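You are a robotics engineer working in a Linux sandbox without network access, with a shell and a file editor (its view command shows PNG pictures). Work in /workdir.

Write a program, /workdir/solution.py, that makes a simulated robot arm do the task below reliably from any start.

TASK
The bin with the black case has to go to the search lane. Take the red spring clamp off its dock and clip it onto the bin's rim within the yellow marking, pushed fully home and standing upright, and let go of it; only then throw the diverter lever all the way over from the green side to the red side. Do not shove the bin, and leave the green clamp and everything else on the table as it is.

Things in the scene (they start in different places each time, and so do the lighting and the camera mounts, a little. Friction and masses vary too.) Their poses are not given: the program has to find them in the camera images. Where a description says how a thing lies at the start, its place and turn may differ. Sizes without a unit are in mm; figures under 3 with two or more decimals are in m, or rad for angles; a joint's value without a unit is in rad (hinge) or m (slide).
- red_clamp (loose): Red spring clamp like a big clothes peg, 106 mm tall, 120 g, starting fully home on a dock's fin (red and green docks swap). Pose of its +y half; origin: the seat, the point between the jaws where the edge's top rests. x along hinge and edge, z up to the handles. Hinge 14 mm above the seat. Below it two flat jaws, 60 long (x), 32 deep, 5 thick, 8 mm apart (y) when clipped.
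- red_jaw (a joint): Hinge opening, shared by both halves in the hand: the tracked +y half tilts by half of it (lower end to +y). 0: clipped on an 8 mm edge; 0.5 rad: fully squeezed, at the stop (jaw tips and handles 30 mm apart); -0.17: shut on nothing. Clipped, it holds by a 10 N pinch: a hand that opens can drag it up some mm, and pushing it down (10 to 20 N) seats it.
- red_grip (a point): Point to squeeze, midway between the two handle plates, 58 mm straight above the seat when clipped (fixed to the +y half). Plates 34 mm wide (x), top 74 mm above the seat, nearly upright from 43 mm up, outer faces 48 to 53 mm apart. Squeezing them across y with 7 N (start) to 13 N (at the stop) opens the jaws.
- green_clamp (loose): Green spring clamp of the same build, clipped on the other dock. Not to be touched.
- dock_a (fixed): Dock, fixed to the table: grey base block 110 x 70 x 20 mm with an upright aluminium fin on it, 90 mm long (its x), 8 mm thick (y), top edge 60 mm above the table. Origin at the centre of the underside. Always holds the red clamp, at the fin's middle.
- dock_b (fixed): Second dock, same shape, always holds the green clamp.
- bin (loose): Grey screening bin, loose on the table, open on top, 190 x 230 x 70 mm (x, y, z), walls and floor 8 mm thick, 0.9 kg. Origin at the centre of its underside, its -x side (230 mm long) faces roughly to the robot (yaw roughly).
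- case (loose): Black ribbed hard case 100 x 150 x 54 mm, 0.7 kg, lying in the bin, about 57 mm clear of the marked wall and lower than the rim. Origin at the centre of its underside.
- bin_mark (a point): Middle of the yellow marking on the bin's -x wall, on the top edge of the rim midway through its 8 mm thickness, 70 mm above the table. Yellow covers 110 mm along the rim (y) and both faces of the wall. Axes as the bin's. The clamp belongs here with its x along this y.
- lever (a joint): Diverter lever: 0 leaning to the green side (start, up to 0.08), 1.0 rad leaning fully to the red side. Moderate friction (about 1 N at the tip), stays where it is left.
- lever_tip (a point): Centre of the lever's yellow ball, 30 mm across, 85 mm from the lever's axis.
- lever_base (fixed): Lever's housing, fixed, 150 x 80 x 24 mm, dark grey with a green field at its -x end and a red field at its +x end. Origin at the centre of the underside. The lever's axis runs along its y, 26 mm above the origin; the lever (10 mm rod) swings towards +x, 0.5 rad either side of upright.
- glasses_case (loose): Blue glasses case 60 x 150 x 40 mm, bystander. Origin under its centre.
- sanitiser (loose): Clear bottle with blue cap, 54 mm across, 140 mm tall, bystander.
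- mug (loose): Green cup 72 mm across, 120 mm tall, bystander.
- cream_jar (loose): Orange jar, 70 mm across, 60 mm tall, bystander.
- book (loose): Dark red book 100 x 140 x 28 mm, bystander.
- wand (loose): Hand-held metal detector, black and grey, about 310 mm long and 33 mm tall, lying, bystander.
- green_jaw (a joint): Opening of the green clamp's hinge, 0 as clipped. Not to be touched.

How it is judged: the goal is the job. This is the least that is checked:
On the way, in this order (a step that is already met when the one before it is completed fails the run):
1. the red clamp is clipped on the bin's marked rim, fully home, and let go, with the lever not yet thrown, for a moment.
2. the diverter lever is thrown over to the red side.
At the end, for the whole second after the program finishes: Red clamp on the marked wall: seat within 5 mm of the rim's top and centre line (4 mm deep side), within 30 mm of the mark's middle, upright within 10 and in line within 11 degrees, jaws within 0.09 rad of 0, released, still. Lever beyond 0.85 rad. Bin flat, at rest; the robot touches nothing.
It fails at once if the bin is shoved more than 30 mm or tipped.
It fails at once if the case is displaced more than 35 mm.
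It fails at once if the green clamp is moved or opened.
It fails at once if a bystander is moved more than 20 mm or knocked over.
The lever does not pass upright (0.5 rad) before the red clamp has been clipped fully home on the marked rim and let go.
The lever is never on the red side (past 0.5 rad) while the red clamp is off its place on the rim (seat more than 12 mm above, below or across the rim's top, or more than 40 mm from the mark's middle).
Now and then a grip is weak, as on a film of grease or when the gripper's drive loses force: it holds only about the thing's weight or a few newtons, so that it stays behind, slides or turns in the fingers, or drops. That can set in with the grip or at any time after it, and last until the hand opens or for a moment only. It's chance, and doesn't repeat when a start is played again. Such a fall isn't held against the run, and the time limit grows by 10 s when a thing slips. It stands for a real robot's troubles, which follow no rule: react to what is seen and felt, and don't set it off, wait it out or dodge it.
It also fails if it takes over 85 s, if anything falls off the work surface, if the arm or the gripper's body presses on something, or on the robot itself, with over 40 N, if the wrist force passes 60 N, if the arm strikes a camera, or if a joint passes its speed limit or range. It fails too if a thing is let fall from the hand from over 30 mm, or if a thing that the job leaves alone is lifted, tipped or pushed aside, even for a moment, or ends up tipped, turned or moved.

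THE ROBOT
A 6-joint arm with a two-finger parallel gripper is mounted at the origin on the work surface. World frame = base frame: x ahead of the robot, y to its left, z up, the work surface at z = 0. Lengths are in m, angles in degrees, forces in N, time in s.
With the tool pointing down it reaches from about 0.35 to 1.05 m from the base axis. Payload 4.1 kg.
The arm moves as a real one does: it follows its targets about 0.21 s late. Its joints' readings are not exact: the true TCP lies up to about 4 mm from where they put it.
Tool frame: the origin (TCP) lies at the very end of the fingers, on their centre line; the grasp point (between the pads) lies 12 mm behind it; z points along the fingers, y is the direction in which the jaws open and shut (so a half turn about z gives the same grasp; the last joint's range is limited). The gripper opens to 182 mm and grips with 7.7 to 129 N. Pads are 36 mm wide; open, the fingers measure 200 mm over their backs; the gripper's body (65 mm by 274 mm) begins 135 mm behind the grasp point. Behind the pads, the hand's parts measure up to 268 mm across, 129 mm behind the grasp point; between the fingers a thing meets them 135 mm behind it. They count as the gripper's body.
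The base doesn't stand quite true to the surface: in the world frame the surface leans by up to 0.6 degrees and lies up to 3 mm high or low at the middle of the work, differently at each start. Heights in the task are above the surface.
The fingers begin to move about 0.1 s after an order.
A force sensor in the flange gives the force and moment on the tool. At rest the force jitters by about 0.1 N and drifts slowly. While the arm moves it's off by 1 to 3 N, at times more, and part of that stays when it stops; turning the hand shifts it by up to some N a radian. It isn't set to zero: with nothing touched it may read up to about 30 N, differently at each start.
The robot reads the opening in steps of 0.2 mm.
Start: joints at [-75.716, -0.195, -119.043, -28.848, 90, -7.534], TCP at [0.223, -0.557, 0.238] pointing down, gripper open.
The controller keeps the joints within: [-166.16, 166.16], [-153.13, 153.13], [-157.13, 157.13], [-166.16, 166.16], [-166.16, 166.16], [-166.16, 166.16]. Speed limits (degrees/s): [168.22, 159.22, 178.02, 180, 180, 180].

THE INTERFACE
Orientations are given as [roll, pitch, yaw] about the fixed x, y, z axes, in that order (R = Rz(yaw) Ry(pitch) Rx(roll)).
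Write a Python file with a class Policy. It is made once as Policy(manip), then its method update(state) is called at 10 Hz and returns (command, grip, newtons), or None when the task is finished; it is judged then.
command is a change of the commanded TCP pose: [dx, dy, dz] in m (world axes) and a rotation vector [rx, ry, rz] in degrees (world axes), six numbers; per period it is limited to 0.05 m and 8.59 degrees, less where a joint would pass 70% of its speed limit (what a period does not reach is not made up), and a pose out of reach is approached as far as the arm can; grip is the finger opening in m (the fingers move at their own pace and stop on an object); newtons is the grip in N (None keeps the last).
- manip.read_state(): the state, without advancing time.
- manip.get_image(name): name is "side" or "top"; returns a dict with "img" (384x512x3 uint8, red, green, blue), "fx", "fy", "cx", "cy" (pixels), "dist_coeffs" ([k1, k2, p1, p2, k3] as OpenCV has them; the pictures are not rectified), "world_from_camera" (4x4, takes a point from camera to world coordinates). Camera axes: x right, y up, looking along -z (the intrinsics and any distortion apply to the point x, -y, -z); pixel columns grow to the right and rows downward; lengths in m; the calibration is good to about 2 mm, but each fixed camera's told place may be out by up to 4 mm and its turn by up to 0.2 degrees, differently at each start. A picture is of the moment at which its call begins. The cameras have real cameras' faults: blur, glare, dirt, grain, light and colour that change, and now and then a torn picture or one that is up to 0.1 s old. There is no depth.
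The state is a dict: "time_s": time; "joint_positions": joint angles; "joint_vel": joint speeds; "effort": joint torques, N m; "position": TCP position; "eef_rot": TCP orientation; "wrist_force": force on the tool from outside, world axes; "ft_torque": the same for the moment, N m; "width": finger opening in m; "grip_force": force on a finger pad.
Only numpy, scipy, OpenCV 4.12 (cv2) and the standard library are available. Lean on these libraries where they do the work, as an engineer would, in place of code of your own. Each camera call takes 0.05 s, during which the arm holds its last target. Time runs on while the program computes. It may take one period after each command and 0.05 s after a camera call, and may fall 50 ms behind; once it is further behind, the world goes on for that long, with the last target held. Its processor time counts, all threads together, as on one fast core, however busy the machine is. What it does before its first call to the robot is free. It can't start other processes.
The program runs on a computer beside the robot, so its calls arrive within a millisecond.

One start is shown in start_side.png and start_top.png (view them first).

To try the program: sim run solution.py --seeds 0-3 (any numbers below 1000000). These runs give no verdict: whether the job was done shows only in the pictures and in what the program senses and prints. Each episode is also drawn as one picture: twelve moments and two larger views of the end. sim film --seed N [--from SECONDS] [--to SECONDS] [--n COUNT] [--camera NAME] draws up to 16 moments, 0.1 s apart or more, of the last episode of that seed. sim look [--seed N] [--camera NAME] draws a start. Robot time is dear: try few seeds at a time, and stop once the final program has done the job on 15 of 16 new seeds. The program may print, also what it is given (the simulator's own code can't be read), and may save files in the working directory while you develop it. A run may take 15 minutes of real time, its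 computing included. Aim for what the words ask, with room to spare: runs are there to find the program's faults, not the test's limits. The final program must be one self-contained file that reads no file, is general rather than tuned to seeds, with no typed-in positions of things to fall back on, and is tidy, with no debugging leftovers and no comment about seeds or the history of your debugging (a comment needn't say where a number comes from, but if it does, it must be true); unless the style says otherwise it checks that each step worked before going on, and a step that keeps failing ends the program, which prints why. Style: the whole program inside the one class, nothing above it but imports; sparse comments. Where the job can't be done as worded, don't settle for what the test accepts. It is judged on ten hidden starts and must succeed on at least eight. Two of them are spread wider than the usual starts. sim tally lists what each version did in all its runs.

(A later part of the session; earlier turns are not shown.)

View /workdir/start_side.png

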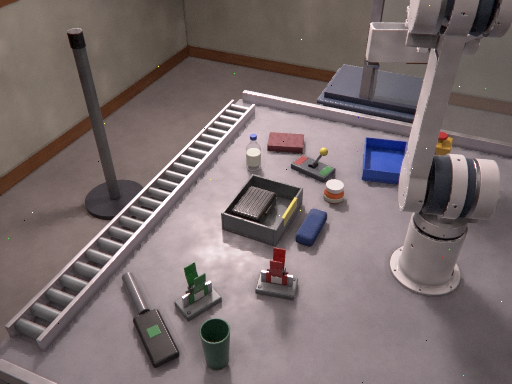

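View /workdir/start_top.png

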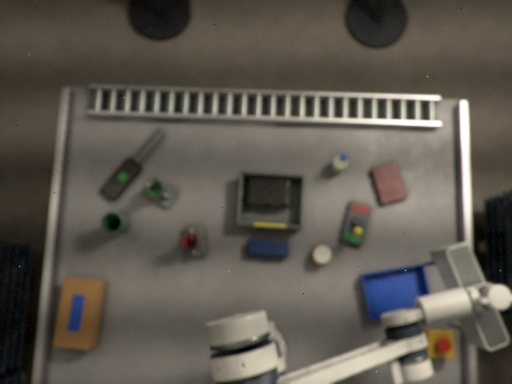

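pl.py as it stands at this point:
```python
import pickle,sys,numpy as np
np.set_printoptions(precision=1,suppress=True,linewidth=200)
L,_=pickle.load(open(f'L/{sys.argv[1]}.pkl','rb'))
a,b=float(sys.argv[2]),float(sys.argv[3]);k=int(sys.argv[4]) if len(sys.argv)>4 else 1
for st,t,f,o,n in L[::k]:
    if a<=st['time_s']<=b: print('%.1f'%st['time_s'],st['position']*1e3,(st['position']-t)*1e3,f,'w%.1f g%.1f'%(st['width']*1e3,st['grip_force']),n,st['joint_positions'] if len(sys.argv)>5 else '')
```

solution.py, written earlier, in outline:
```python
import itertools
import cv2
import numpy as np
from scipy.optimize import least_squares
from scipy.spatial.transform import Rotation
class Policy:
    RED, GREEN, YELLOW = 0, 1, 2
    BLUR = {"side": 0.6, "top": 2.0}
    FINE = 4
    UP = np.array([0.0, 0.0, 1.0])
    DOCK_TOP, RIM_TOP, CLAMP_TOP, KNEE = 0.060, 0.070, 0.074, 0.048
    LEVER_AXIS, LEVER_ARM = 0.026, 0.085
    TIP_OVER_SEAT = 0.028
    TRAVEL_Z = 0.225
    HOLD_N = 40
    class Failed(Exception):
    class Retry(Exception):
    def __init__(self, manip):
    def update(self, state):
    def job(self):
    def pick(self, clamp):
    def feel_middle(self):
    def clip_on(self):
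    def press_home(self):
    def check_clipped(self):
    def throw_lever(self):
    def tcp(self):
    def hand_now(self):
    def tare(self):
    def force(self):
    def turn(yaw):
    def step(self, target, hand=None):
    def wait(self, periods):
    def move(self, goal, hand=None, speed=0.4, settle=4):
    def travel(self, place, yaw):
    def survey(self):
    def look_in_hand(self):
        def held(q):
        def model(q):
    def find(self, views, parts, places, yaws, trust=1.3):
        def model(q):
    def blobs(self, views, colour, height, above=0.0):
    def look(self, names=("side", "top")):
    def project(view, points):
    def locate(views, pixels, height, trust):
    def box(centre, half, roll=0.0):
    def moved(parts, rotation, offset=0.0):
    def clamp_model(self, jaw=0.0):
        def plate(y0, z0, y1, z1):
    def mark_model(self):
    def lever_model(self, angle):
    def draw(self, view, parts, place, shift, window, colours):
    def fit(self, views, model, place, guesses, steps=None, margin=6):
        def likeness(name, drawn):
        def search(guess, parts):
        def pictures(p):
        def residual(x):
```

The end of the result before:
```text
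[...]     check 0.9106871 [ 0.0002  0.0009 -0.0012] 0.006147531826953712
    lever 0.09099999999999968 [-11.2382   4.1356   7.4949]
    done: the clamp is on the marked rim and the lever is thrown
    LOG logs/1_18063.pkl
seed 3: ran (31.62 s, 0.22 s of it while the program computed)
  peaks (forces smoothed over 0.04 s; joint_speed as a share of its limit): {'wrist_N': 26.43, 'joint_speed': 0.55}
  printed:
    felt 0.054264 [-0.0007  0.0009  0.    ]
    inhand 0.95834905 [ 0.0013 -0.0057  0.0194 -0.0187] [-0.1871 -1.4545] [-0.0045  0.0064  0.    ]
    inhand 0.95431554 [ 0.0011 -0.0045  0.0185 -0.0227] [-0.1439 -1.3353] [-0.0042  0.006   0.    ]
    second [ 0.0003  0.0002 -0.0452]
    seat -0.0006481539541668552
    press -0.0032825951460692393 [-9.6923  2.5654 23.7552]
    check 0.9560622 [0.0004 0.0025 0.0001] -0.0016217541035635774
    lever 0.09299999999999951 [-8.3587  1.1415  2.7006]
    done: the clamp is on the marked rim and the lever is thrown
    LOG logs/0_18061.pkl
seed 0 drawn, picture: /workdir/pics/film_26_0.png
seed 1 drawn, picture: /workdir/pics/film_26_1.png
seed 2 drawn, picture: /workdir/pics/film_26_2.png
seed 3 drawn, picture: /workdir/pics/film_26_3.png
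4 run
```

```bash
cd /workdir; python3 pl.py 0 5 26; python3 pl.py 1 14 21
cat > sv.py <<'E'
import pickle,sys,numpy as np,cv2
from solution import Policy
rows=[]
for s in sys.argv[1:]:
  L,S=pickle.load(open(f'L/{s}.pkl','rb'));row=[]
  for t in sorted({x[0] for x in S})[1:3]:
    sh=[x[2] for x in S if x[0]==t and x[1]=='side'];st=[l[0] for l in L if l[0]['time_s']==t][0]
    class M:
        i=0
        def get_image(s,c): s.i+=1;return sh[s.i%3]
    P=Policy(M());v=P.look(['side'])['side'];u=P.project(v,st['position']-[0,0,.02])[0]
    for im in (np.median([x['img'] for x in sh],0),v['maps']*255):
        row.append(cv2.resize(cv2.getRectSubPix(im.astype(np.uint8),(70,70),tuple(u))[...,::-1],None,fx=5,fy=5,interpolation=cv2.INTER_CUBIC))
  rows.append(np.hstack(row))
cv2.imwrite('z.png',np.vstack(rows))
E
python3 sv.py 0 1 2 3
```

View /workdir/z.png

```text
5.0 [330.4 303.6  81.1] [1.6 0.6 2.8] [ -4.    6.8 -16.7] w85.0 g0.0 pick/move/wait 
5.1 [330.2 303.5  80.7] [1.3 0.4 2.4] [0. 0. 0.] w85.0 g0.0 pick/feel_middle/wait 
5.2 [329.9 303.3  80.3] [1.  0.2 2.1] [ 0.1 -0.1 -0. ] w85.0 g0.0 pick/feel_middle/wait 
5.3 [329.6 303.1  79.8] [0.7 0.  1.6] [ 0.4  0.1 -0.4] w79.0 g0.0 pick/feel_middle/wait 
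5.4 [329.3 302.9  79.5] [ 0.5 -0.1  1.2] [ 0.2  0.4 -0.2] w76.4 g0.0 pick/feel_middle/wait 
5.5 [329.1 302.8  79.2] [ 0.3 -0.2  1. ] [ 0.3  0.1 -0.1] w74.3 g0.0 pick/feel_middle/wait 
5.6 [329.  302.7  79.1] [ 0.2 -0.4  0.9] [ 0.2  0.5 -0. ] w72.4 g0.0 pick/feel_middle/wait 
5.7 [328.8 302.8  79.1] [-0.1 -0.2  0.8] [ 0.4  0.  -0.2] w70.2 g0.0 pick/feel_middle/wait 
5.8 [328.7 302.9  79. ] [-0.1 -0.2  0.8] [ 0.3  0.5 -0.3] w68.3 g0.0 pick/feel_middle/wait 
5.9 [328.7 302.9  79. ] [-0.2 -0.2  0.8] [ 0.3  0.3 -0.3] w66.2 g0.0 pick/feel_middle/wait 
6.0 [328.7 302.9  79. ] [-0.2 -0.2  0.7] [ 0.3  0.2 -0.2] w64.3 g0.0 pick/feel_middle/wait 
6.1 [328.7 302.9  79. ] [-0.2 -0.2  0.7] [ 0.3  0.1 -0.1] w62.4 g0.0 pick/feel_middle/wait 
6.2 [328.7 302.9  79. ] [-0.2 -0.2  0.7] [ 0.3  0.2 -0.4] w60.2 g0.0 pick/feel_middle/wait 
6.3 [328.7 302.8  79. ] [-0.2 -0.2  0.7] [ 0.1 -1.8  0.5] w58.3 g1.0 pick/feel_middle/wait 
6.4 [328.9 302.3  78.9] [ 0.  -0.7  0.7] [-1.  -4.5  4.8] w56.4 g2.4 pick/feel_middle/wait 
6.5 [328.8 302.4  78.9] [ 0.  -0.4 -0.1] [0.4 0.3 0.1] w64.5 g0.0 pick/move 
6.6 [328.8 302.4  78.9] [ 0.1  0.1 -2. ] [ 0.4  0.4 -0.3] w66.2 g0.0 pick/move 
6.7 [328.8 302.4  78.9] [ 0.3  0.9 -4.4] [ 0.2  0.4 -0.3] w66.4 g0.0 pick/move 
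6.8 [328.9 302.4  79. ] [ 0.5  1.7 -6.6] [ 0.2  0.1 -0.9] w66.4 g0.0 pick/move 
6.9 [328.1 301.9  80.1] [-0.2  1.7 -7.5] [-0.1  0.5 -0.5] w66.4 g0.0 pick/move 
7.0 [327.1 301.3  82.4] [-1.1  1.3 -5.8] [ 0.2 -0.  -0.7] w66.4 g0.0 pick/move 
7.1 [326.4 300.9  85. ] [-1.8  0.9 -3.2] [-0.2  0.5 -0.4] w66.4 g0.0 pick/move/wait 
7.2 [325.9 300.5  86.8] [-2.4  0.5 -1.5] [ 0.1  0.4 -0.6] w66.4 g0.0 pick/move/wait 
7.3 [325.4 300.2  87.4] [-2.8  0.3 -0.8] [ 0.6  0.2 -0.9] w66.4 g0.0 pick/move/wait 
7.4 [325.6 299.4  87.4] [-2.6 -0.6 -0.8] [0. 0. 0.] w66.4 g0.0 pick/wait 
7.5 [326.1 298.5  87.3] [-2.2 -1.4 -1. ] [ 0.1  0.4 -0.1] w66.4 g0.0 pick/wait 
7.6 [326.4 298.   87.2] [-1.9 -1.9 -1.8] [ 0.3  0.4 -0. ] w56.4 g0.0 pick 
7.7 [327.  298.5  87.7] [-1.3 -1.4 -1.9] [-1.2  2.2 -2. ] w54.3 g0.9 pick 
7.8 [327.5 298.9  88.4] [-0.7 -1.1 -1.8] [-0.7  2.4 -2.5] w51.9 g1.1 pick 
7.9 [328.  299.   89.3] [-0.2 -0.9 -1.7] [ 0.1  0.3 -1. ] w49.5 g5.2 pick 
8.0 [328.3 299.1  90.2] [ 0.  -0.8 -1.5] [-0.1 -0.2 -1.1] w46.9 g5.6 pick 
8.1 [328.4 299.2  91. ] [ 0.1 -0.8 -1.5] [ 0.2  0.1 -1.2] w44.5 g7.9 pick 
8.2 [328.4 299.2  91.7] [ 0.2 -0.7 -1.5] [-0.2  0.  -0.9] w42.1 g12.0 pick 
8.3 [328.5 299.2  92.4] [ 0.2 -0.7 -1.5] [-0.3 -0.2 -0.9] w39.7 g13.0 pick 
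8.4 [328.5 299.3  93.1] [ 0.2 -0.7 -1.5] [-0.3 -0.2 -1.1] w37.1 g14.0 pick 
8.5 [328.5 299.3  93.8] [ 0.2 -0.7 -1.4] [-0.   0.2 -1.3] w34.7 g14.9 pick 
8.6 [328.5 299.3  94.6] [ 0.3 -0.7 -1.4] [ 0.  -0.3 -1.5] w32.1 g15.7 pick 
8.7 [328.5 299.3  95.3] [ 0.3 -0.7 -0.7] [ 0.  -0.3 -1.2] w31.4 g20.0 pick/wait 
8.8 [328.5 299.3  96. ] [ 0.3 -0.7  0. ] [ 0.1 -0.1 -1.3] w31.4 g20.0 pick/wait 
8.9 [328.6 299.3  96.5] [ 0.4 -0.6  0.6] [ 0.  -0.1 -1.2] w31.4 g20.0 pick/wait 
9.0 [328.3 299.7  96.7] [ 0.1 -0.2  0.7] [-0.1 -0.4 -1.1] w30.9 g40.0 pick/wait 
9.1 [328.3 299.7  96.7] [ 0.  -0.3 -2.3] [-0.2 -0.5 -1.2] w30.9 g40.0 pick/move 
9.2 [328.2 299.6  96.6] [-0.1 -0.3 -9.8] [-0.2 -0.5 -1.5] w30.9 g40.0 pick/move 
9.3 [327.7 299.3  97.2] [ -0.5  -0.6 -18.8] [ 0.1 -0.5 -1.6] w30.9 g40.0 pick/move 
9.4 [327.4 299.1 100.4] [ -0.9  -0.8 -25.3] [-0.4 -0.2 -1.6] w30.9 g40.0 pick/move 
9.5 [327.7 299.3 107.4] [ -0.6  -0.7 -25.7] [-0.1 -0.1 -2. ] w30.9 g40.0 pick/move 
9.6 [328.3 299.7 116.6] [  0.   -0.3 -19.4] [ 0.8 -0.3 -0.7] w30.9 g40.0 pick/move 
9.7 [328.8 300.  125.7] [  0.6   0.1 -24.1] [-0.2 -0.2 -1.4] w30.9 g40.0 clip_on/travel/move 
9.8 [329.1 300.2 132.8] [  0.9   0.3 -47.7] [ 0.4 -0.  -0.7] w30.9 g40.0 clip_on/travel/move 
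9.9 [327.5 299.2 138.9] [ -0.7  -0.8 -72.2] [-0.1  0.3 -2.8] w30.9 g40.0 clip_on/travel/move 
10.0 [326.1 298.3 152.8] [ -2.2  -1.6 -72.2] [-1.   0.3 -4.6] w30.9 g40.0 clip_on/travel/move 
10.1 [327.5 299.2 178.2] [ -2.5   2.1 -46.8] [ 0.1 -0.4 -1.9] w30.9 g40.0 clip_on/travel/move 
10.2 [330.  300.8 204.9] [ -5.   11.8 -20.1] [-0.6  0.4  0.6] w30.9 g40.0 clip_on/travel/move 
10.3 [331.2 300.7 220.7] [-11.7  24.5  -4.3] [-0.4  0.1  1. ] w30.9 g40.0 clip_on/travel/move 
10.4 [332.2 296.1 224.8] [-21.   36.6  -0.2] [-1.2  1.1 -0.3] w30.9 g40.0 clip_on/travel/move 
10.5 [336.1 287.8 225.2] [-29.5  48.3   0.2] [-1.2  0.3 -0.9] w30.9 g40.0 clip_on/travel/move 
10.6 [344.2 276.1 226.7] [-35.4  59.3   1.7] [-1.1 -0.4 -1.1] w30.9 g40.0 clip_on/travel/move 
10.7 [355.2 260.8 228.5] [-39.5  68.6   3.5] [-1.8 -0.7 -0.1] w30.9 g40.0 clip_on/travel/move 
10.8 [368.1 242.  229.6] [-42.6  75.7   4.6] [-3.2 -1.  -0.5] w30.9 g40.0 clip_on/travel/move 
10.9 [381.7 219.9 229.8] [-45.5  80.2   4.8] [-2.1 -2.  -1. ] w30.9 g40.0 clip_on/travel/move 
11.0 [394.7 195.3 229.2] [-48.8  82.2   4.2] [-3.9 -1.5 -0. ] w30.9 g40.0 clip_on/travel/move 
11.1 [407.5 169.3 227. ] [-52.   82.2   2. ] [-5.7 -1.7 -1.6] w30.9 g40.0 clip_on/travel/move 
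11.2 [423.3 143.3 226.7] [-51.4  80.8   1.7] [-5.4 -0.3 -1.7] w30.9 g40.0 clip_on/travel/move 
11.3 [439.7 117.3 226.9] [-49.   77.4   1.9] [-7.8 -1.8 -0.7] w30.9 g40.0 clip_on/travel/move 
11.4 [455.4  91.7 227. ] [-45.6  71.8   2. ] [-8.7 -2.4 -2.3] w30.9 g40.0 clip_on/travel/move 
11.5 [470.4  67.2 227. ] [-41.  64.   2.] [-8.8 -1.7 -2.3] w30.9 g40.0 clip_on/travel/move 
11.6 [484.1  44.6 227. ] [-35.2  54.2   2. ] [-10.3  -1.2  -0.9] w30.9 g40.0 clip_on/travel/move 
11.7 [496.2  24.5 226.9] [-28.1  42.2   1.9] [-10.8  -2.   -0.6] w30.9 g40.0 clip_on/travel/move 
11.8 [506.4   7.6 226.8] [-19.7  28.2   1.8] [-11.5  -1.9  -0.7] w30.9 g40.0 clip_on/travel/move 
11.9 [514.1  -5.4 226.7] [-11.9  15.1   1.7] [-11.3  -3.4  -0.5] w30.9 g40.0 clip_on/travel/move/wait 
12.0 [519.1 -14.  226.6] [-6.9  6.5  9.9] [-12.1  -3.1  -1.5] w30.9 g40.0 clip_on/move 
12.1 [522.1 -18.4 226.8] [-3.9  2.1 28.1] [-11.4  -2.9  -0.4] w30.9 g40.0 clip_on/move 
12.2 [526.  -20.5 226.1] [-0.1  0.1 45.5] [-11.7  -1.8  -0.8] w30.9 g40.0 clip_on/move 
12.3 [532.  -21.5 221.9] [ 6.  -1.  49.5] [-11.   -3.7   1.7] w30.9 g40.0 clip_on/move 
12.4 [532.2 -21.7 206.8] [ 6.2 -1.2 34.4] [-10.9  -2.6  -1. ] w30.9 g40.0 clip_on/move/wait 
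12.5 [530.3 -21.4 190.8] [ 4.3 -0.9 18.4] [-10.4  -2.5  -2.3] w30.9 g40.0 clip_on/move/wait 
12.6 [529.  -21.2 181.2] [ 3.  -0.7  8.8] [-10.9  -2.8  -1.6] w30.9 g40.0 clip_on/move/wait 
12.7 [528.2 -21.2 177.2] [ 2.6 -0.6  7.5] [-11.4  -3.   -1. ] w30.9 g40.0 clip_on/move 
13.0 [527.2 -21.2 174.8] [ 2.7 -0.5 11.2] [-11.5  -3.3  -0.4] w30.9 g40.0 clip_on/move 
13.1 [527.1 -21.2 173.6] [ 3.9 -0.4 17.5] [-11.2  -3.4  -0.2] w30.9 g40.0 clip_on/move 
13.2 [526.6 -21.3 170.4] [ 4.6 -0.4 20.5] [-11.1  -3.3   0. ] w30.9 g40.0 clip_on/move 
13.3 [525.2 -21.3 164.3] [ 3.6 -0.4 17. ] [-11.3  -2.9  -0.7] w30.9 g40.0 clip_on/move 
13.4 [523.2 -21.3 157. ] [ 1.6 -0.3  9.7] [-11.3  -3.3  -1. ] w30.9 g40.0 clip_on/move/wait 
13.5 [521.5 -21.3 151.1] [-0.1 -0.3  3.8] [-11.1  -2.4  -1.1] w30.9 g40.0 clip_on/move/wait 
13.6 [521.  -21.3 148.4] [-0.6 -0.3  1.1] [-11.4  -2.7  -1.3] w30.9 g40.0 clip_on/move/wait 
13.7 [521.5 -21.5 148.2] [ 0.9 -1.5  2.4] [0. 0. 0.] w30.9 g40.0 clip_on 
13.9 [521.9 -21.6 148.4] [ 1.5 -2.6  4.1] [0.4 0.  0.2] w30.9 g40.0 clip_on 
14.0 [521.8 -21.5 148.1] [ 1.3 -3.3  5.3] [0.5 0.1 0.5] w30.9 g40.0 clip_on 
14.1 [521.1 -21.4 146.7] [ 0.6 -3.2  5.4] [0.5 0.3 0.4] w30.9 g40.0 clip_on 
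14.2 [520.6 -21.3 145. ] [ 0.1 -3.1  5.2] [0.4 0.1 0.3] w30.9 g40.0 clip_on 
14.3 [520.5 -21.3 143.5] [ 0.  -3.1  5.2] [0.4 0.3 0.3] w30.9 g40.0 clip_on 
14.4 [520.5 -21.3 142. ] [ 0.  -3.1  5.2] [ 0.2 -0.1  0.3] w30.9 g40.0 clip_on 
14.5 [520.5 -21.3 140.6] [ 0.  -3.1  5.2] [0.4 0.2 0.7] w30.9 g40.0 clip_on 
14.6 [520.5 -21.3 139.1] [ 0.  -3.1  5.3] [0.1 0.  0.2] w30.9 g40.0 clip_on 
14.7 [520.5 -21.  137.6] [ 0.  -2.8  5.3] [0.1 0.3 0.1] w30.9 g40.0 clip_on 
14.8 [520.5 -19.9 136.1] [ 0.1 -1.7  5.3] [ 0.5 -0.   0.6] w30.9 g40.0 clip_on 
14.9 [520.6 -19.2 134.6] [ 0.1 -1.   5.3] [-0.   0.2 -0. ] w30.9 g40.0 clip_on 
15.0 [520.6 -18.8 133.1] [ 0.1 -0.6  5.3] [0.2 0.5 0.2] w30.9 g40.0 clip_on 
15.1 [520.6 -18.7 131.6] [ 0.1 -0.5  5.3] [0.3 0.4 0.4] w30.9 g40.0 clip_on 
15.2 [520.6 -18.7 130.1] [ 0.1 -0.5  5.3] [-0.   0.3  0.5] w30.9 g40.0 clip_on 
15.3 [520.6 -18.7 128.6] [ 0.1 -0.5  5.3] [0.1 0.2 0.1] w30.9 g40.0 clip_on 
15.4 [520.6 -18.7 127.1] [ 0.1 -0.5  5.3] [0.  0.2 0.3] w30.9 g40.0 clip_on 
15.5 [520.7 -18.2 125.6] [ 0.2 -0.   5.3] [0.1 0.3 0.1] w30.9 g40.0 clip_on 
15.6 [520.7 -18.2 124.1] [ 0.2 -0.   5.3] [ 0.3 -0.1  0.2] w30.9 g40.0 clip_on 
15.7 [520.7 -18.2 122.6] [ 0.2 -0.   5.3] [ 0.8 -0.4  0.6] w30.9 g40.0 clip_on 
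15.8 [520.7 -18.2 121.1] [ 0.2 -0.   5.3] [0.2 0.2 0.2] w30.9 g40.0 clip_on 
15.9 [520.7 -18.2 119.6] [ 0.2 -0.   5.3] [0.8 0.5 0. ] w30.9 g40.0 clip_on 
16.0 [520.7 -18.2 118.1] [ 0.2 -0.   5.3] [0.6 0.4 0.6] w30.9 g40.0 clip_on 
16.1 [520.7 -18.2 116.6] [ 0.2 -0.   5.3] [0.3 0.3 0.3] w30.9 g40.0 clip_on 
16.2 [520.7 -18.2 115.1] [ 0.2 -0.   5.3] [0.1 0.2 0.1] w30.9 g40.0 clip_on 
16.3 [520.7 -18.2 113.6] [ 0.2 -0.   4.5] [-0.1  0.4  0.4] w30.9 g40.0 clip_on 
16.4 [520.7 -18.2 112.1] [ 0.2 -0.   3.7] [0.2 0.3 0.2] w30.9 g40.0 clip_on 
16.5 [520.6 -18.2 110.8] [ 0.1 -0.   3.1] [ 0.7 -0.   0. ] w30.9 g40.0 clip_on 
16.6 [520.6 -18.2 109.9] [ 0.1 -0.   2.9] [ 0.6 -0.  -0.1] w30.9 g40.0 clip_on 
16.7 [520.7 -18.2 109.2] [ 0.2 -0.   2.9] [0.7 0.3 0.2] w30.9 g40.0 clip_on 
16.8 [520.7 -18.2 108.6] [ 0.2 -0.1  2.9] [ 0.6  0.4 -0. ] w30.9 g40.0 clip_on 
16.9 [520.7 -18.2 107.8] [ 0.2 -0.1  2.9] [ 0.2 -0.2  0.2] w30.9 g40.0 clip_on 
17.0 [520.7 -18.2 107.1] [ 0.2 -0.   2.9] [-0.1 -0.1  0.3] w30.9 g40.0 clip_on 
17.1 [520.7 -18.2 106.4] [ 0.2 -0.   2.9] [0.5 0.2 0.8] w30.9 g40.0 clip_on 
17.2 [520.7 -18.2 105.7] [ 0.2 -0.   2.9] [0.4 0.1 0.1] w30.9 g40.0 clip_on 
17.3 [520.7 -18.2 105. ] [ 0.2 -0.   2.9] [0.2 0.4 0.1] w30.9 g40.0 clip_on 
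17.4 [520.7 -18.2 104.3] [ 0.2 -0.   2.9] [ 0.  -0.1 -0. ] w30.9 g40.0 clip_on 
17.5 [520.7 -18.2 103.6] [ 0.2 -0.   2.9] [-0.4  0.1 -0.2] w30.9 g40.0 clip_on 
17.6 [520.7 -18.2 102.9] [ 0.2 -0.   2.9] [ 0.4  0.6 -0.3] w30.9 g40.0 clip_on 
17.7 [520.8 -18.3 102.3] [ 0.3 -0.1  2.3] [-0.   2.6  5.6] w30.9 g40.0 clip_on 
17.8 [521.4 -18.5 102.2] [ 0.9 -0.3  2.2] [ 1.2  3.7 10.8] w31.4 g20.0 clip_on 
17.9 [521.4 -18.6 101.7] [ 0.9 -0.4  1.7] [ 1.   3.6 10.1] w33.1 g17.4 clip_on 
18.0 [521.1 -18.6 101.2] [ 0.6 -0.4  1.3] [ 0.3 -0.   6.7] w35.0 g15.6 clip_on 
18.1 [521.  -18.6 101. ] [ 0.5 -0.4  1.6] [ 0.5 -4.   0.7] w37.1 g13.1 clip_on 
18.2 [520.9 -18.8 100.9] [ 0.4 -0.6  2.1] [ 1.1 -3.5 -0.4] w39.0 g12.2 clip_on 
18.3 [521.2 -18.9 101. ] [ 0.7 -0.7  2.8] [ 0.  -2.9 -0.2] w40.9 g11.5 clip_on 
18.4 [521.3 -18.9 100.7] [ 0.8 -0.7  2.9] [-0.7 -4.8  2. ] w43.1 g10.6 clip_on 
18.5 [520.7 -18.8  99.7] [ 0.2 -0.6  2.2] [ 0.3 -3.9  1.9] w45.0 g6.4 clip_on 
18.6 [520.2 -18.7  98.7] [-0.3 -0.5  1.8] [ 0.3 -2.3  0.9] w46.9 g5.3 clip_on 
18.7 [520.3 -18.7  98.3] [-0.2 -0.5  1.4] [ 0.5 -1.2  3. ] w48.8 g3.9 clip_on/wait 
18.8 [520.4 -18.7  98. ] [-0.1 -0.5  1.1] [-0.5 -2.6  1.6] w50.7 g1.4 clip_on/wait 
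18.9 [520.  -18.6  97.3] [-0.5 -0.4  0.4] [ 0.1 -0.5  1.3] w66.4 g0.0 clip_on/wait 
19.0 [519.8 -18.6  97.1] [-0.6 -0.4  0.2] [0.1 0.2 0.5] w82.3 g0.0 clip_on/wait 
19.1 [520.3 -18.7  97.4] [-0.2 -0.5 -2.7] [ 0.1 -0.4  1.4] w84.7 g0.0 clip_on/move 
19.2 [520.3 -18.7  97.4] [ -0.4  -0.7 -11.2] [ 0.2 -0.2  1.1] w85.0 g0.0 clip_on/move 
19.3 [520.3 -18.7  97.5] [ -0.6  -0.9 -23.2] [ 0.3 -0.3  0.5] w85.0 g0.0 clip_on/move 
19.4 [516.5 -18.   97.4] [ -4.6  -0.4 -37. ] [ 0.4 -0.  -0.2] w85.0 g0.0 clip_on/move 
19.5 [514.3 -17.5 103.7] [ -7.   -0.2 -44.5] [ 0.1  0.3 -0. ] w85.0 g0.0 clip_on/move 
19.6 [515.8 -17.8 115.8] [ -5.7  -0.7 -44.4] [1.  0.  0.1] w85.0 g0.0 clip_on/move 
19.7 [516.8 -18.  129. ] [ -4.8  -1.1 -39.6] [0.2 0.3 0.7] w85.0 g0.0 clip_on/move 
19.8 [517.6 -18.2 142.2] [ -4.   -1.3 -29.7] [0.1 0.2 0.6] w85.0 g0.0 clip_on/move 
19.9 [518.4 -17.9 153.9] [ -3.3  -1.  -18. ] [0.1 0.2 1.5] w85.0 g0.0 press_home/wait 
20.0 [519.1 -17.5 162.4] [-2.6 -0.6 -9.5] [0.6 0.4 0.8] w85.0 g0.0 press_home/wait 
20.1 [520.  -17.3 167.6] [-1.7 -0.5 -4.3] [-0.  -0.3  1.4] w69.5 g0.0 press_home/wait 
20.2 [520.6 -17.3 169.9] [-1.1 -0.4 -0.9] [0.3 0.4 1. ] w47.4 g0.0 press_home/move 
20.3 [520.8 -17.3 170.7] [-0.8 -0.4  2.8] [0.4 0.4 0.7] w41.9 g0.0 press_home/move 
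20.4 [521.1 -17.3 171. ] [-0.6 -0.4  7. ] [0.2 0.4 1. ] w41.2 g0.0 press_home/move 
20.5 [521.1 -17.3 171. ] [-0.6 -0.4 11.2] [0.1 0.  0.7] w40.9 g0.0 press_home/move 
20.6 [522.7 -17.6 171.4] [ 1.  -0.7 15.6] [0.4 0.3 1. ] w40.9 g0.0 press_home/move 
20.7 [525.9 -18.2 170.5] [ 4.2 -1.3 17.6] [ 0.6 -0.1  1.8] w40.9 g0.0 press_home/move 
20.8 [525.4 -18.1 165.1] [ 3.7 -1.2 13.3] [-0.1  0.6  1.7] w40.9 g0.0 press_home/move 
20.9 [523.2 -17.7 158.8] [ 1.5 -0.8  6.9] [0.2 0.3 0.3] w40.9 g0.0 press_home/move/wait 
21.0 [522.  -17.5 154.9] [ 0.4 -0.6  3. ] [0.6 0.5 1.1] w40.9 g0.0 press_home/move/wait 
21.1 [521.9 -17.4 153.4] [ 0.2 -0.5  1.5] [0.3 0.  1.6] w40.9 g0.0 press_home/move/wait 
21.2 [522.  -17.5 153.1] [ 0.3 -0.6  2. ] [0. 0. 0.] w40.9 g0.0 press_home 
21.3 [522.1 -17.5 153.1] [ 0.4 -0.6  2.8] [ 0.1  0.1 -0.1] w40.9 g0.0 press_home 
21.4 [522.1 -17.5 152.8] [ 0.4 -0.6  3.3] [0.5 0.1 0.4] w40.9 g0.0 press_home 
21.5 [522.  -17.4 152. ] [ 0.3 -0.5  3.4] [ 0.4  0.1 -0.3] w40.9 g0.0 press_home 
21.6 [521.9 -17.4 151.1] [ 0.2 -0.5  3.2] [ 0.2 -0.1 -0.5] w40.9 g0.0 press_home 
21.7 [521.8 -17.4 150.2] [ 0.1 -0.5  3.2] [ 0.1 -0.  -0.5] w40.9 g0.0 press_home 
21.8 [521.8 -17.4 149.4] [ 0.1 -0.5  3.1] [ 0.4 -0.3 -0.2] w40.9 g0.0 press_home 
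21.9 [521.8 -17.4 148.6] [ 0.1 -0.5  3.2] [ 0.  -0.2  0.2] w40.9 g0.0 press_home 
22.0 [521.8 -17.4 147.8] [ 0.1 -0.5  3.2] [0.3 0.  0. ] w40.9 g0.0 press_home 
22.1 [521.8 -17.4 147. ] [ 0.1 -0.5  3.2] [ 0.  -0.1 -0.2] w40.9 g0.0 press_home 
22.2 [521.8 -17.4 146.2] [ 0.1 -0.5  3.2] [ 0.1 -0.2 -0.4] w40.9 g0.0 press_home 
22.3 [522.  -17.4 145.7] [ 0.3 -0.5  3. ] [0.  3.3 5.2] w40.9 g2.7 press_home 
22.4 [522.1 -17.5 145.1] [ 0.4 -0.6  2.4] [-1.3  6.7 14.2] w40.9 g7.4 press_home/wait 
22.5 [522.8 -17.7 145.2] [ 1.1 -0.8  2.5] [-2.8 10.  21.6] w41.2 g11.2 press_home/wait 
22.6 [523.2 -17.7 145.3] [  1.5  -0.8 -10.2] [-3.7 11.5 24.2] w41.2 g12.6 travel/move 
22.7 [523.3 -17.8 145.3] [  1.6  -0.9 -38.5] [-3.7 11.1 24.4] w41.2 g12.7 travel/move 
22.8 [521.2 -17.4 145.2] [ -0.4  -0.5 -67. ] [-0.6 -7.1  8.5] w41.2 g5.7 travel/move 
22.9 [514.9 -16.1 151.3] [ -6.8   0.8 -73.7] [-0.2  1.3 -3.3] w40.9 g0.0 travel/move 
23.0 [515.5 -16.2 172.8] [ -5.8   1.7 -52.2] [ 0.6  1.5 -1.6] w40.9 g0.0 travel/move 
23.1 [519.1 -16.9 197.5] [ -1.3   4.2 -27.5] [0.2 0.5 1.1] w40.9 g0.0 travel/move 
23.2 [520.5 -17.2 212.2] [  1.6   9.  -12.8] [ 0.5 -0.   1.6] w40.9 g0.0 travel/move 
23.3 [519.1 -16.9 217. ] [ 2.3 16.1 -8. ] [ 0.3  0.2 -0.6] w40.9 g0.0 travel/move 
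23.4 [518.4 -17.5 219.7] [ 4.2 24.1 -5.3] [ 1.3  0.5 -0.7] w40.9 g0.0 travel/move 
23.5 [517.7 -22.6 221.9] [ 6.5 29.  -3.1] [ 1.6  1.3 -0.9] w40.9 g0.0 travel/move 
23.6 [517.  -30.8 224.3] [ 9.3 32.3 -0.7] [ 0.8  1.1 -1. ] w40.9 g0.0 travel/move 
23.7 [516.4 -39.9 226.6] [12.6 35.9  1.6] [ 0.2  1.9 -0.5] w40.9 g0.0 travel/move 
23.8 [515.5 -50.3 229.1] [15.9 39.4  4.1] [ 1.8  2.  -0.8] w40.9 g0.0 travel/move 
23.9 [513.5 -62.  230.6] [18.3 42.6  5.6] [ 1.1  2.5 -0.3] w40.9 g0.0 travel/move 
24.0 [509.6 -74.5 230.4] [19.2 45.7  5.4] [ 0.6  4.2 -0.5] w40.9 g0.0 travel/move 
24.1 [505.4 -88.3 230.3] [20.  48.5  5.3] [ 0.9  5.4 -0.5] w40.9 g0.0 travel/move 
24.2 [ 501.1 -103.1  230.3] [20.8 50.7  5.3] [ 0.1  5.5 -0.3] w40.9 g0.0 travel/move 
24.3 [ 496.4 -118.8  230.4] [21.5 52.5  5.4] [-0.3  5.7 -0.3] w40.9 g0.0 travel/move 
24.4 [ 491.6 -135.2  230.4] [22.1 54.   5.4] [-1.5  7.1 -0.5] w40.9 g0.0 travel/move 
24.5 [ 486.5 -152.2  230.4] [22.4 55.   5.4] [-2.3  7.2 -0. ] w40.9 g0.0 travel/move 
24.6 [ 480.7 -169.5  230.4] [22.2 55.9  5.4] [-2.   8.6  0.1] w40.9 g0.0 travel/move 
24.7 [ 474.3 -186.7  230.4] [21.2 56.7  5.4] [-4.5  8.6 -0.4] w40.9 g0.0 travel/move 
24.8 [ 467.1 -203.5  229. ] [19.4 57.7  4. ] [-5.8  9.4 -0.3] w40.9 g0.0 travel/move 
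24.9 [ 459.5 -220.1  226.3] [17.2 58.7  1.3] [-6.8 10.6 -1.1] w40.9 g0.0 travel/move 
25.0 [ 453.6 -237.5  225.5] [16.4 58.3  0.5] [-6.9  9.1 -0.6] w40.9 g0.0 travel/move 
25.1 [ 447.9 -254.9  225.2] [15.7 57.4  0.2] [-7.7 10.6 -1.1] w40.9 g0.0 travel/move 
25.2 [ 442.6 -272.1  225. ] [15.1 55.9  0. ] [-7.9 10.6  0.4] w40.9 g0.0 travel/move 
25.3 [ 437.6 -289.1  225.1] [14.6 53.7  0.1] [-9.5 10.5  0.1] w40.9 g0.0 travel/move 
25.4 [ 432.8 -305.5  225.1] [14.  51.2  0.1] [-11.7  10.7  -0.6] w40.9 g0.0 travel/move 
25.5 [ 428.1 -321.2  225.2] [13.2 48.2  0.2] [-10.2  10.4  -0.6] w40.9 g0.0 travel/move 
25.6 [ 423.7 -336.   225.2] [12.3 44.8  0.2] [-11.3  10.4  -0.9] w40.9 g0.0 travel/move 
25.7 [ 419.6 -349.9  225.2] [11.2 41.   0.2] [-12.8   9.5  -0.2] w40.9 g0.0 travel/move 
25.8 [ 415.8 -362.7  225.2] [10.  36.8  0.2] [-12.4   9.8  -0.4] w40.9 g0.0 travel/move 
25.9 [ 412.4 -374.2  225.2] [ 8.6 32.1  0.2] [-13.1  10.4   0. ] w40.9 g0.0 travel/move 
14.0 [482.9 -93.6 158.8] [-0.7  3.3  4.7] [-0.  -0.2  0.2] w30.9 g40.0 clip_on 
14.1 [483.6 -95.1 157.8] [-0.   2.8  5.1] [-0.3 -0.3  0.1] w30.9 g40.0 clip_on 
14.2 [484.3 -96.6 157. ] [0.7 2.1 5.9] [-0.2  0.3  0.7] w30.9 g40.0 clip_on 
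14.3 [484.  -97.5 155.3] [0.4 1.1 5.7] [-0.3 -0.5  0.2] w30.9 g40.0 clip_on 
14.4 [483.6 -98.3 153.4] [0.  0.4 5.3] [-0.4 -0.5 -0.6] w30.9 g40.0 clip_on 
14.5 [483.7 -98.9 151.9] [ 0.1 -0.2  5.3] [-0.5  0.   0. ] w30.9 g40.0 clip_on 
14.6 [483.7 -99.1 150.4] [ 0.1 -0.4  5.3] [-0.5 -0.1  0.4] w30.9 g40.0 clip_on 
14.7 [483.7 -99.2 148.9] [ 0.1 -0.5  5.3] [ 0.1 -0.2  0.4] w30.9 g40.0 clip_on 
14.8 [483.7 -99.1 147.4] [ 0.1 -0.5  5.3] [-0.3  0.   0.3] w30.9 g40.0 clip_on 
14.9 [483.7 -99.2 145.9] [ 0.1 -0.5  5.3] [-0.3 -0.6  0.1] w30.9 g40.0 clip_on 
15.0 [483.7 -99.2 144.4] [ 0.1 -0.5  5.3] [ 0.1 -0.2  0. ] w30.9 g40.0 clip_on 
15.1 [483.7 -99.2 142.9] [ 0.1 -0.5  5.3] [ 0.4 -0.3  0.4] w30.9 g40.0 clip_on 
15.2 [483.7 -99.2 141.4] [ 0.1 -0.5  5.3] [-0.2  0.  -0.3] w30.9 g40.0 clip_on 
15.3 [483.7 -99.2 139.9] [ 0.1 -0.5  5.3] [ 0.2 -0.  -0.3] w30.9 g40.0 clip_on 
15.4 [483.7 -99.2 138.4] [ 0.1 -0.5  5.3] [0.2 0.1 0.5] w30.9 g40.0 clip_on 
15.5 [483.7 -99.2 136.9] [ 0.1 -0.5  5.3] [ 0.  -0.2 -0.1] w30.9 g40.0 clip_on 
15.6 [483.7 -99.2 135.4] [ 0.1 -0.5  5.3] [ 0.1 -0.6 -0.2] w30.9 g40.0 clip_on 
15.7 [483.7 -99.2 133.9] [ 0.1 -0.5  5.3] [-0.5 -0.3 -0.1] w30.9 g40.0 clip_on 
15.8 [483.7 -99.2 132.4] [ 0.1 -0.5  5.3] [ 0.1 -0.5 -0.2] w30.9 g40.0 clip_on 
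15.9 [483.7 -99.2 130.9] [ 0.1 -0.5  5.3] [ 0.1 -0.1  0.2] w30.9 g40.0 clip_on 
16.0 [483.7 -99.2 129.4] [ 0.1 -0.5  5.3] [ 0.  -0.6  0. ] w30.9 g40.0 clip_on 
16.1 [483.7 -99.2 127.9] [ 0.1 -0.5  5.3] [ 0.2 -0.4 -0.1] w30.9 g40.0 clip_on 
16.2 [483.7 -99.2 126.4] [ 0.1 -0.5  5.3] [-0.4 -0.3  0.3] w30.9 g40.0 clip_on 
16.3 [483.7 -99.2 124.9] [ 0.1 -0.5  5.3] [ 0.1 -0.2  0.2] w30.9 g40.0 clip_on 
16.4 [483.7 -99.2 123.4] [ 0.1 -0.5  5.3] [-0.1 -0.2  0.2] w30.9 g40.0 clip_on 
16.5 [483.7 -99.2 121.9] [ 0.1 -0.5  4.5] [-0.2 -0.4  0.3] w30.9 g40.0 clip_on 
16.6 [483.7 -99.1 120.4] [ 0.1 -0.5  3.7] [-0.1  0.1  0.2] w30.9 g40.0 clip_on 
16.7 [483.8 -98.7 119.1] [ 0.2 -0.   3.1] [-0.4 -0.   0.2] w30.9 g40.0 clip_on 
16.8 [483.8 -98.7 118.2] [ 0.2 -0.   2.9] [ 0.  -0.2 -0.1] w30.9 g40.0 clip_on 
16.9 [483.9 -98.7 117.6] [ 0.3 -0.1  2.9] [-0.  -0.2  0.3] w30.9 g40.0 clip_on 
17.0 [483.9 -98.7 116.9] [ 0.3 -0.1  3. ] [ 0.2 -0.5  0.1] w30.9 g40.0 clip_on 
17.1 [483.9 -98.7 116.2] [ 0.3 -0.1  2.9] [-0.1 -0.3  0.1] w30.9 g40.0 clip_on 
17.2 [483.9 -98.7 115.4] [ 0.3 -0.1  2.9] [-0.2 -0.1 -0.1] w30.9 g40.0 clip_on 
17.3 [483.9 -98.7 114.7] [ 0.3 -0.1  2.9] [ 0.1 -0.2 -0.5] w30.9 g40.0 clip_on 
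17.4 [483.9 -98.7 114. ] [ 0.3 -0.1  2.9] [-0.  -0.1  0.1] w30.9 g40.0 clip_on 
17.5 [483.9 -98.7 113.3] [ 0.3 -0.1  2.9] [-0.2 -0.2  0.1] w30.9 g40.0 clip_on 
17.6 [483.9 -98.7 112.6] [ 0.3 -0.1  2.9] [-0.2 -0.2 -0.1] w30.9 g40.0 clip_on 
17.7 [483.9 -98.7 111.9] [ 0.3 -0.1  2.9] [-0.6 -0.  -0.1] w30.9 g40.0 clip_on 
17.8 [483.9 -98.7 111.2] [ 0.3 -0.1  2.9] [-0.5  0.   0.2] w30.9 g40.0 clip_on 
17.9 [483.9 -98.7 110.5] [ 0.3 -0.1  2.9] [-0.2 -0.1  0.3] w30.9 g40.0 clip_on 
18.0 [483.9 -98.7 109.8] [ 0.3 -0.1  2.9] [-0.3 -0.3  0. ] w30.9 g40.0 clip_on 
18.1 [483.9 -98.7 109.1] [ 0.3 -0.1  2.9] [ 0.3 -0.1  0.1] w30.9 g40.0 clip_on 
18.2 [483.9 -98.7 108.4] [ 0.3 -0.1  2.9] [ 0.2 -0.1  0.4] w30.9 g40.0 clip_on 
18.3 [483.9 -98.7 107.7] [ 0.3 -0.1  2.9] [0.1 0.  0.4] w30.9 g40.0 clip_on 
18.4 [483.9 -98.7 107. ] [ 0.3 -0.1  2.9] [-0.1 -0.4  0.4] w30.9 g40.0 clip_on 
18.5 [483.9 -98.7 106.3] [ 0.3 -0.1  2.9] [-0.4 -0.8  2.1] w30.9 g40.0 clip_on 
18.6 [484.5 -99.  106.2] [ 0.9 -0.3  2.7] [-0.9 -1.6  8.7] w30.9 g40.0 clip_on 
18.7 [485.  -99.1 106. ] [ 1.4 -0.5  2.6] [-0.8  0.2  9.2] w31.4 g20.0 clip_on 
18.8 [485.  -99.2 105.5] [ 1.4 -0.5  2. ] [-0.3 -0.3  8.5] w33.1 g17.6 clip_on 
18.9 [484.6 -99.1 104.9] [ 1.  -0.4  1.5] [ 1.8 -0.1  7.2] w35.2 g16.7 clip_on 
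19.0 [484.1 -98.8 104.4] [ 0.5 -0.2  1.3] [1.2 0.6 3.4] w37.1 g15.2 clip_on 
19.1 [483.7 -98.7 104. ] [ 0.1 -0.   1.4] [ 0.4 -0.1  0.2] w39.0 g13.1 clip_on 
19.2 [483.6 -98.6 103.8] [-0.   0.1  1.8] [ 0.1 -0.   0.2] w40.9 g12.1 clip_on 
19.3 [483.2 -99.  103.4] [-0.4 -0.3  2. ] [ 0.   0.2 -0.2] w43.1 g10.6 clip_on 
19.4 [483.8 -99.2 103.3] [ 0.2 -0.6  2.6] [ 0.3  0.1 -0.2] w45.0 g7.3 clip_on 
19.5 [484.  -99.3 103. ] [ 0.5 -0.7  2.8] [ 0.6 -0.9  0.2] w46.9 g5.5 clip_on 
19.6 [483.5 -99.1 101.9] [-0.1 -0.4  1.8] [ 0.1 -0.7  0.1] w48.8 g5.3 clip_on/wait 
19.7 [483.4 -99.1 101.3] [-0.2 -0.4  1.1] [-0.   0.3  0.8] w50.7 g2.3 clip_on/wait 
19.8 [483.6 -99.1 101. ] [-0.  -0.5  0.8] [ 0.3 -0.3  1. ] w66.4 g0.0 clip_on/wait 
19.9 [483.7 -99.2 101. ] [ 0.1 -0.5  0.8] [ 0.2 -0.3  1. ] w82.3 g0.0 clip_on/wait 
20.0 [483.7 -99.2 101. ] [ 0.1 -0.5 -3.1] [ 0.2 -0.6  1.2] w84.7 g0.0 clip_on/move 
20.1 [483.7 -99.2 101. ] [  0.   -0.4 -13. ] [ 0.3 -0.5  1. ] w85.0 g0.0 clip_on/move 
20.2 [483.7 -99.2 101. ] [ -0.2  -0.2 -26.6] [0.8 0.3 1.4] w85.0 g0.0 clip_on/move 
20.3 [478.9 -97.3 100.8] [ -5.1   1.8 -41.6] [-0.5 -0.3 -1.1] w85.0 g0.0 clip_on/move 
20.4 [477.  -97.7 108.5] [ -7.1   1.6 -47.6] [-0.4  0.4 -0.8] w85.0 g0.0 clip_on/move 
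20.5 [478.2 -99.1 121.6] [ -6.    0.3 -44.5] [-0.1  0.4  0.9] w85.0 g0.0 clip_on/move 
20.6 [ 479.2 -100.6  135.8] [ -5.   -1.2 -34.2] [-0.4 -0.5  0.8] w85.0 g0.0 clip_on/move 
20.7 [ 479.9 -101.9  148.9] [ -4.3  -2.5 -21.1] [ 0.2 -0.4  0.9] w85.0 g0.0 press_home/wait 
20.8 [ 480.6 -102.9  158.6] [ -3.7  -3.4 -11.3] [0.3 0.1 1.3] w85.0 g0.0 press_home/wait 
20.9 [ 481.  -103.5  164.2] [-3.2 -4.1 -5.8] [-0.2 -0.2  0.9] w69.5 g0.0 press_home/wait
```

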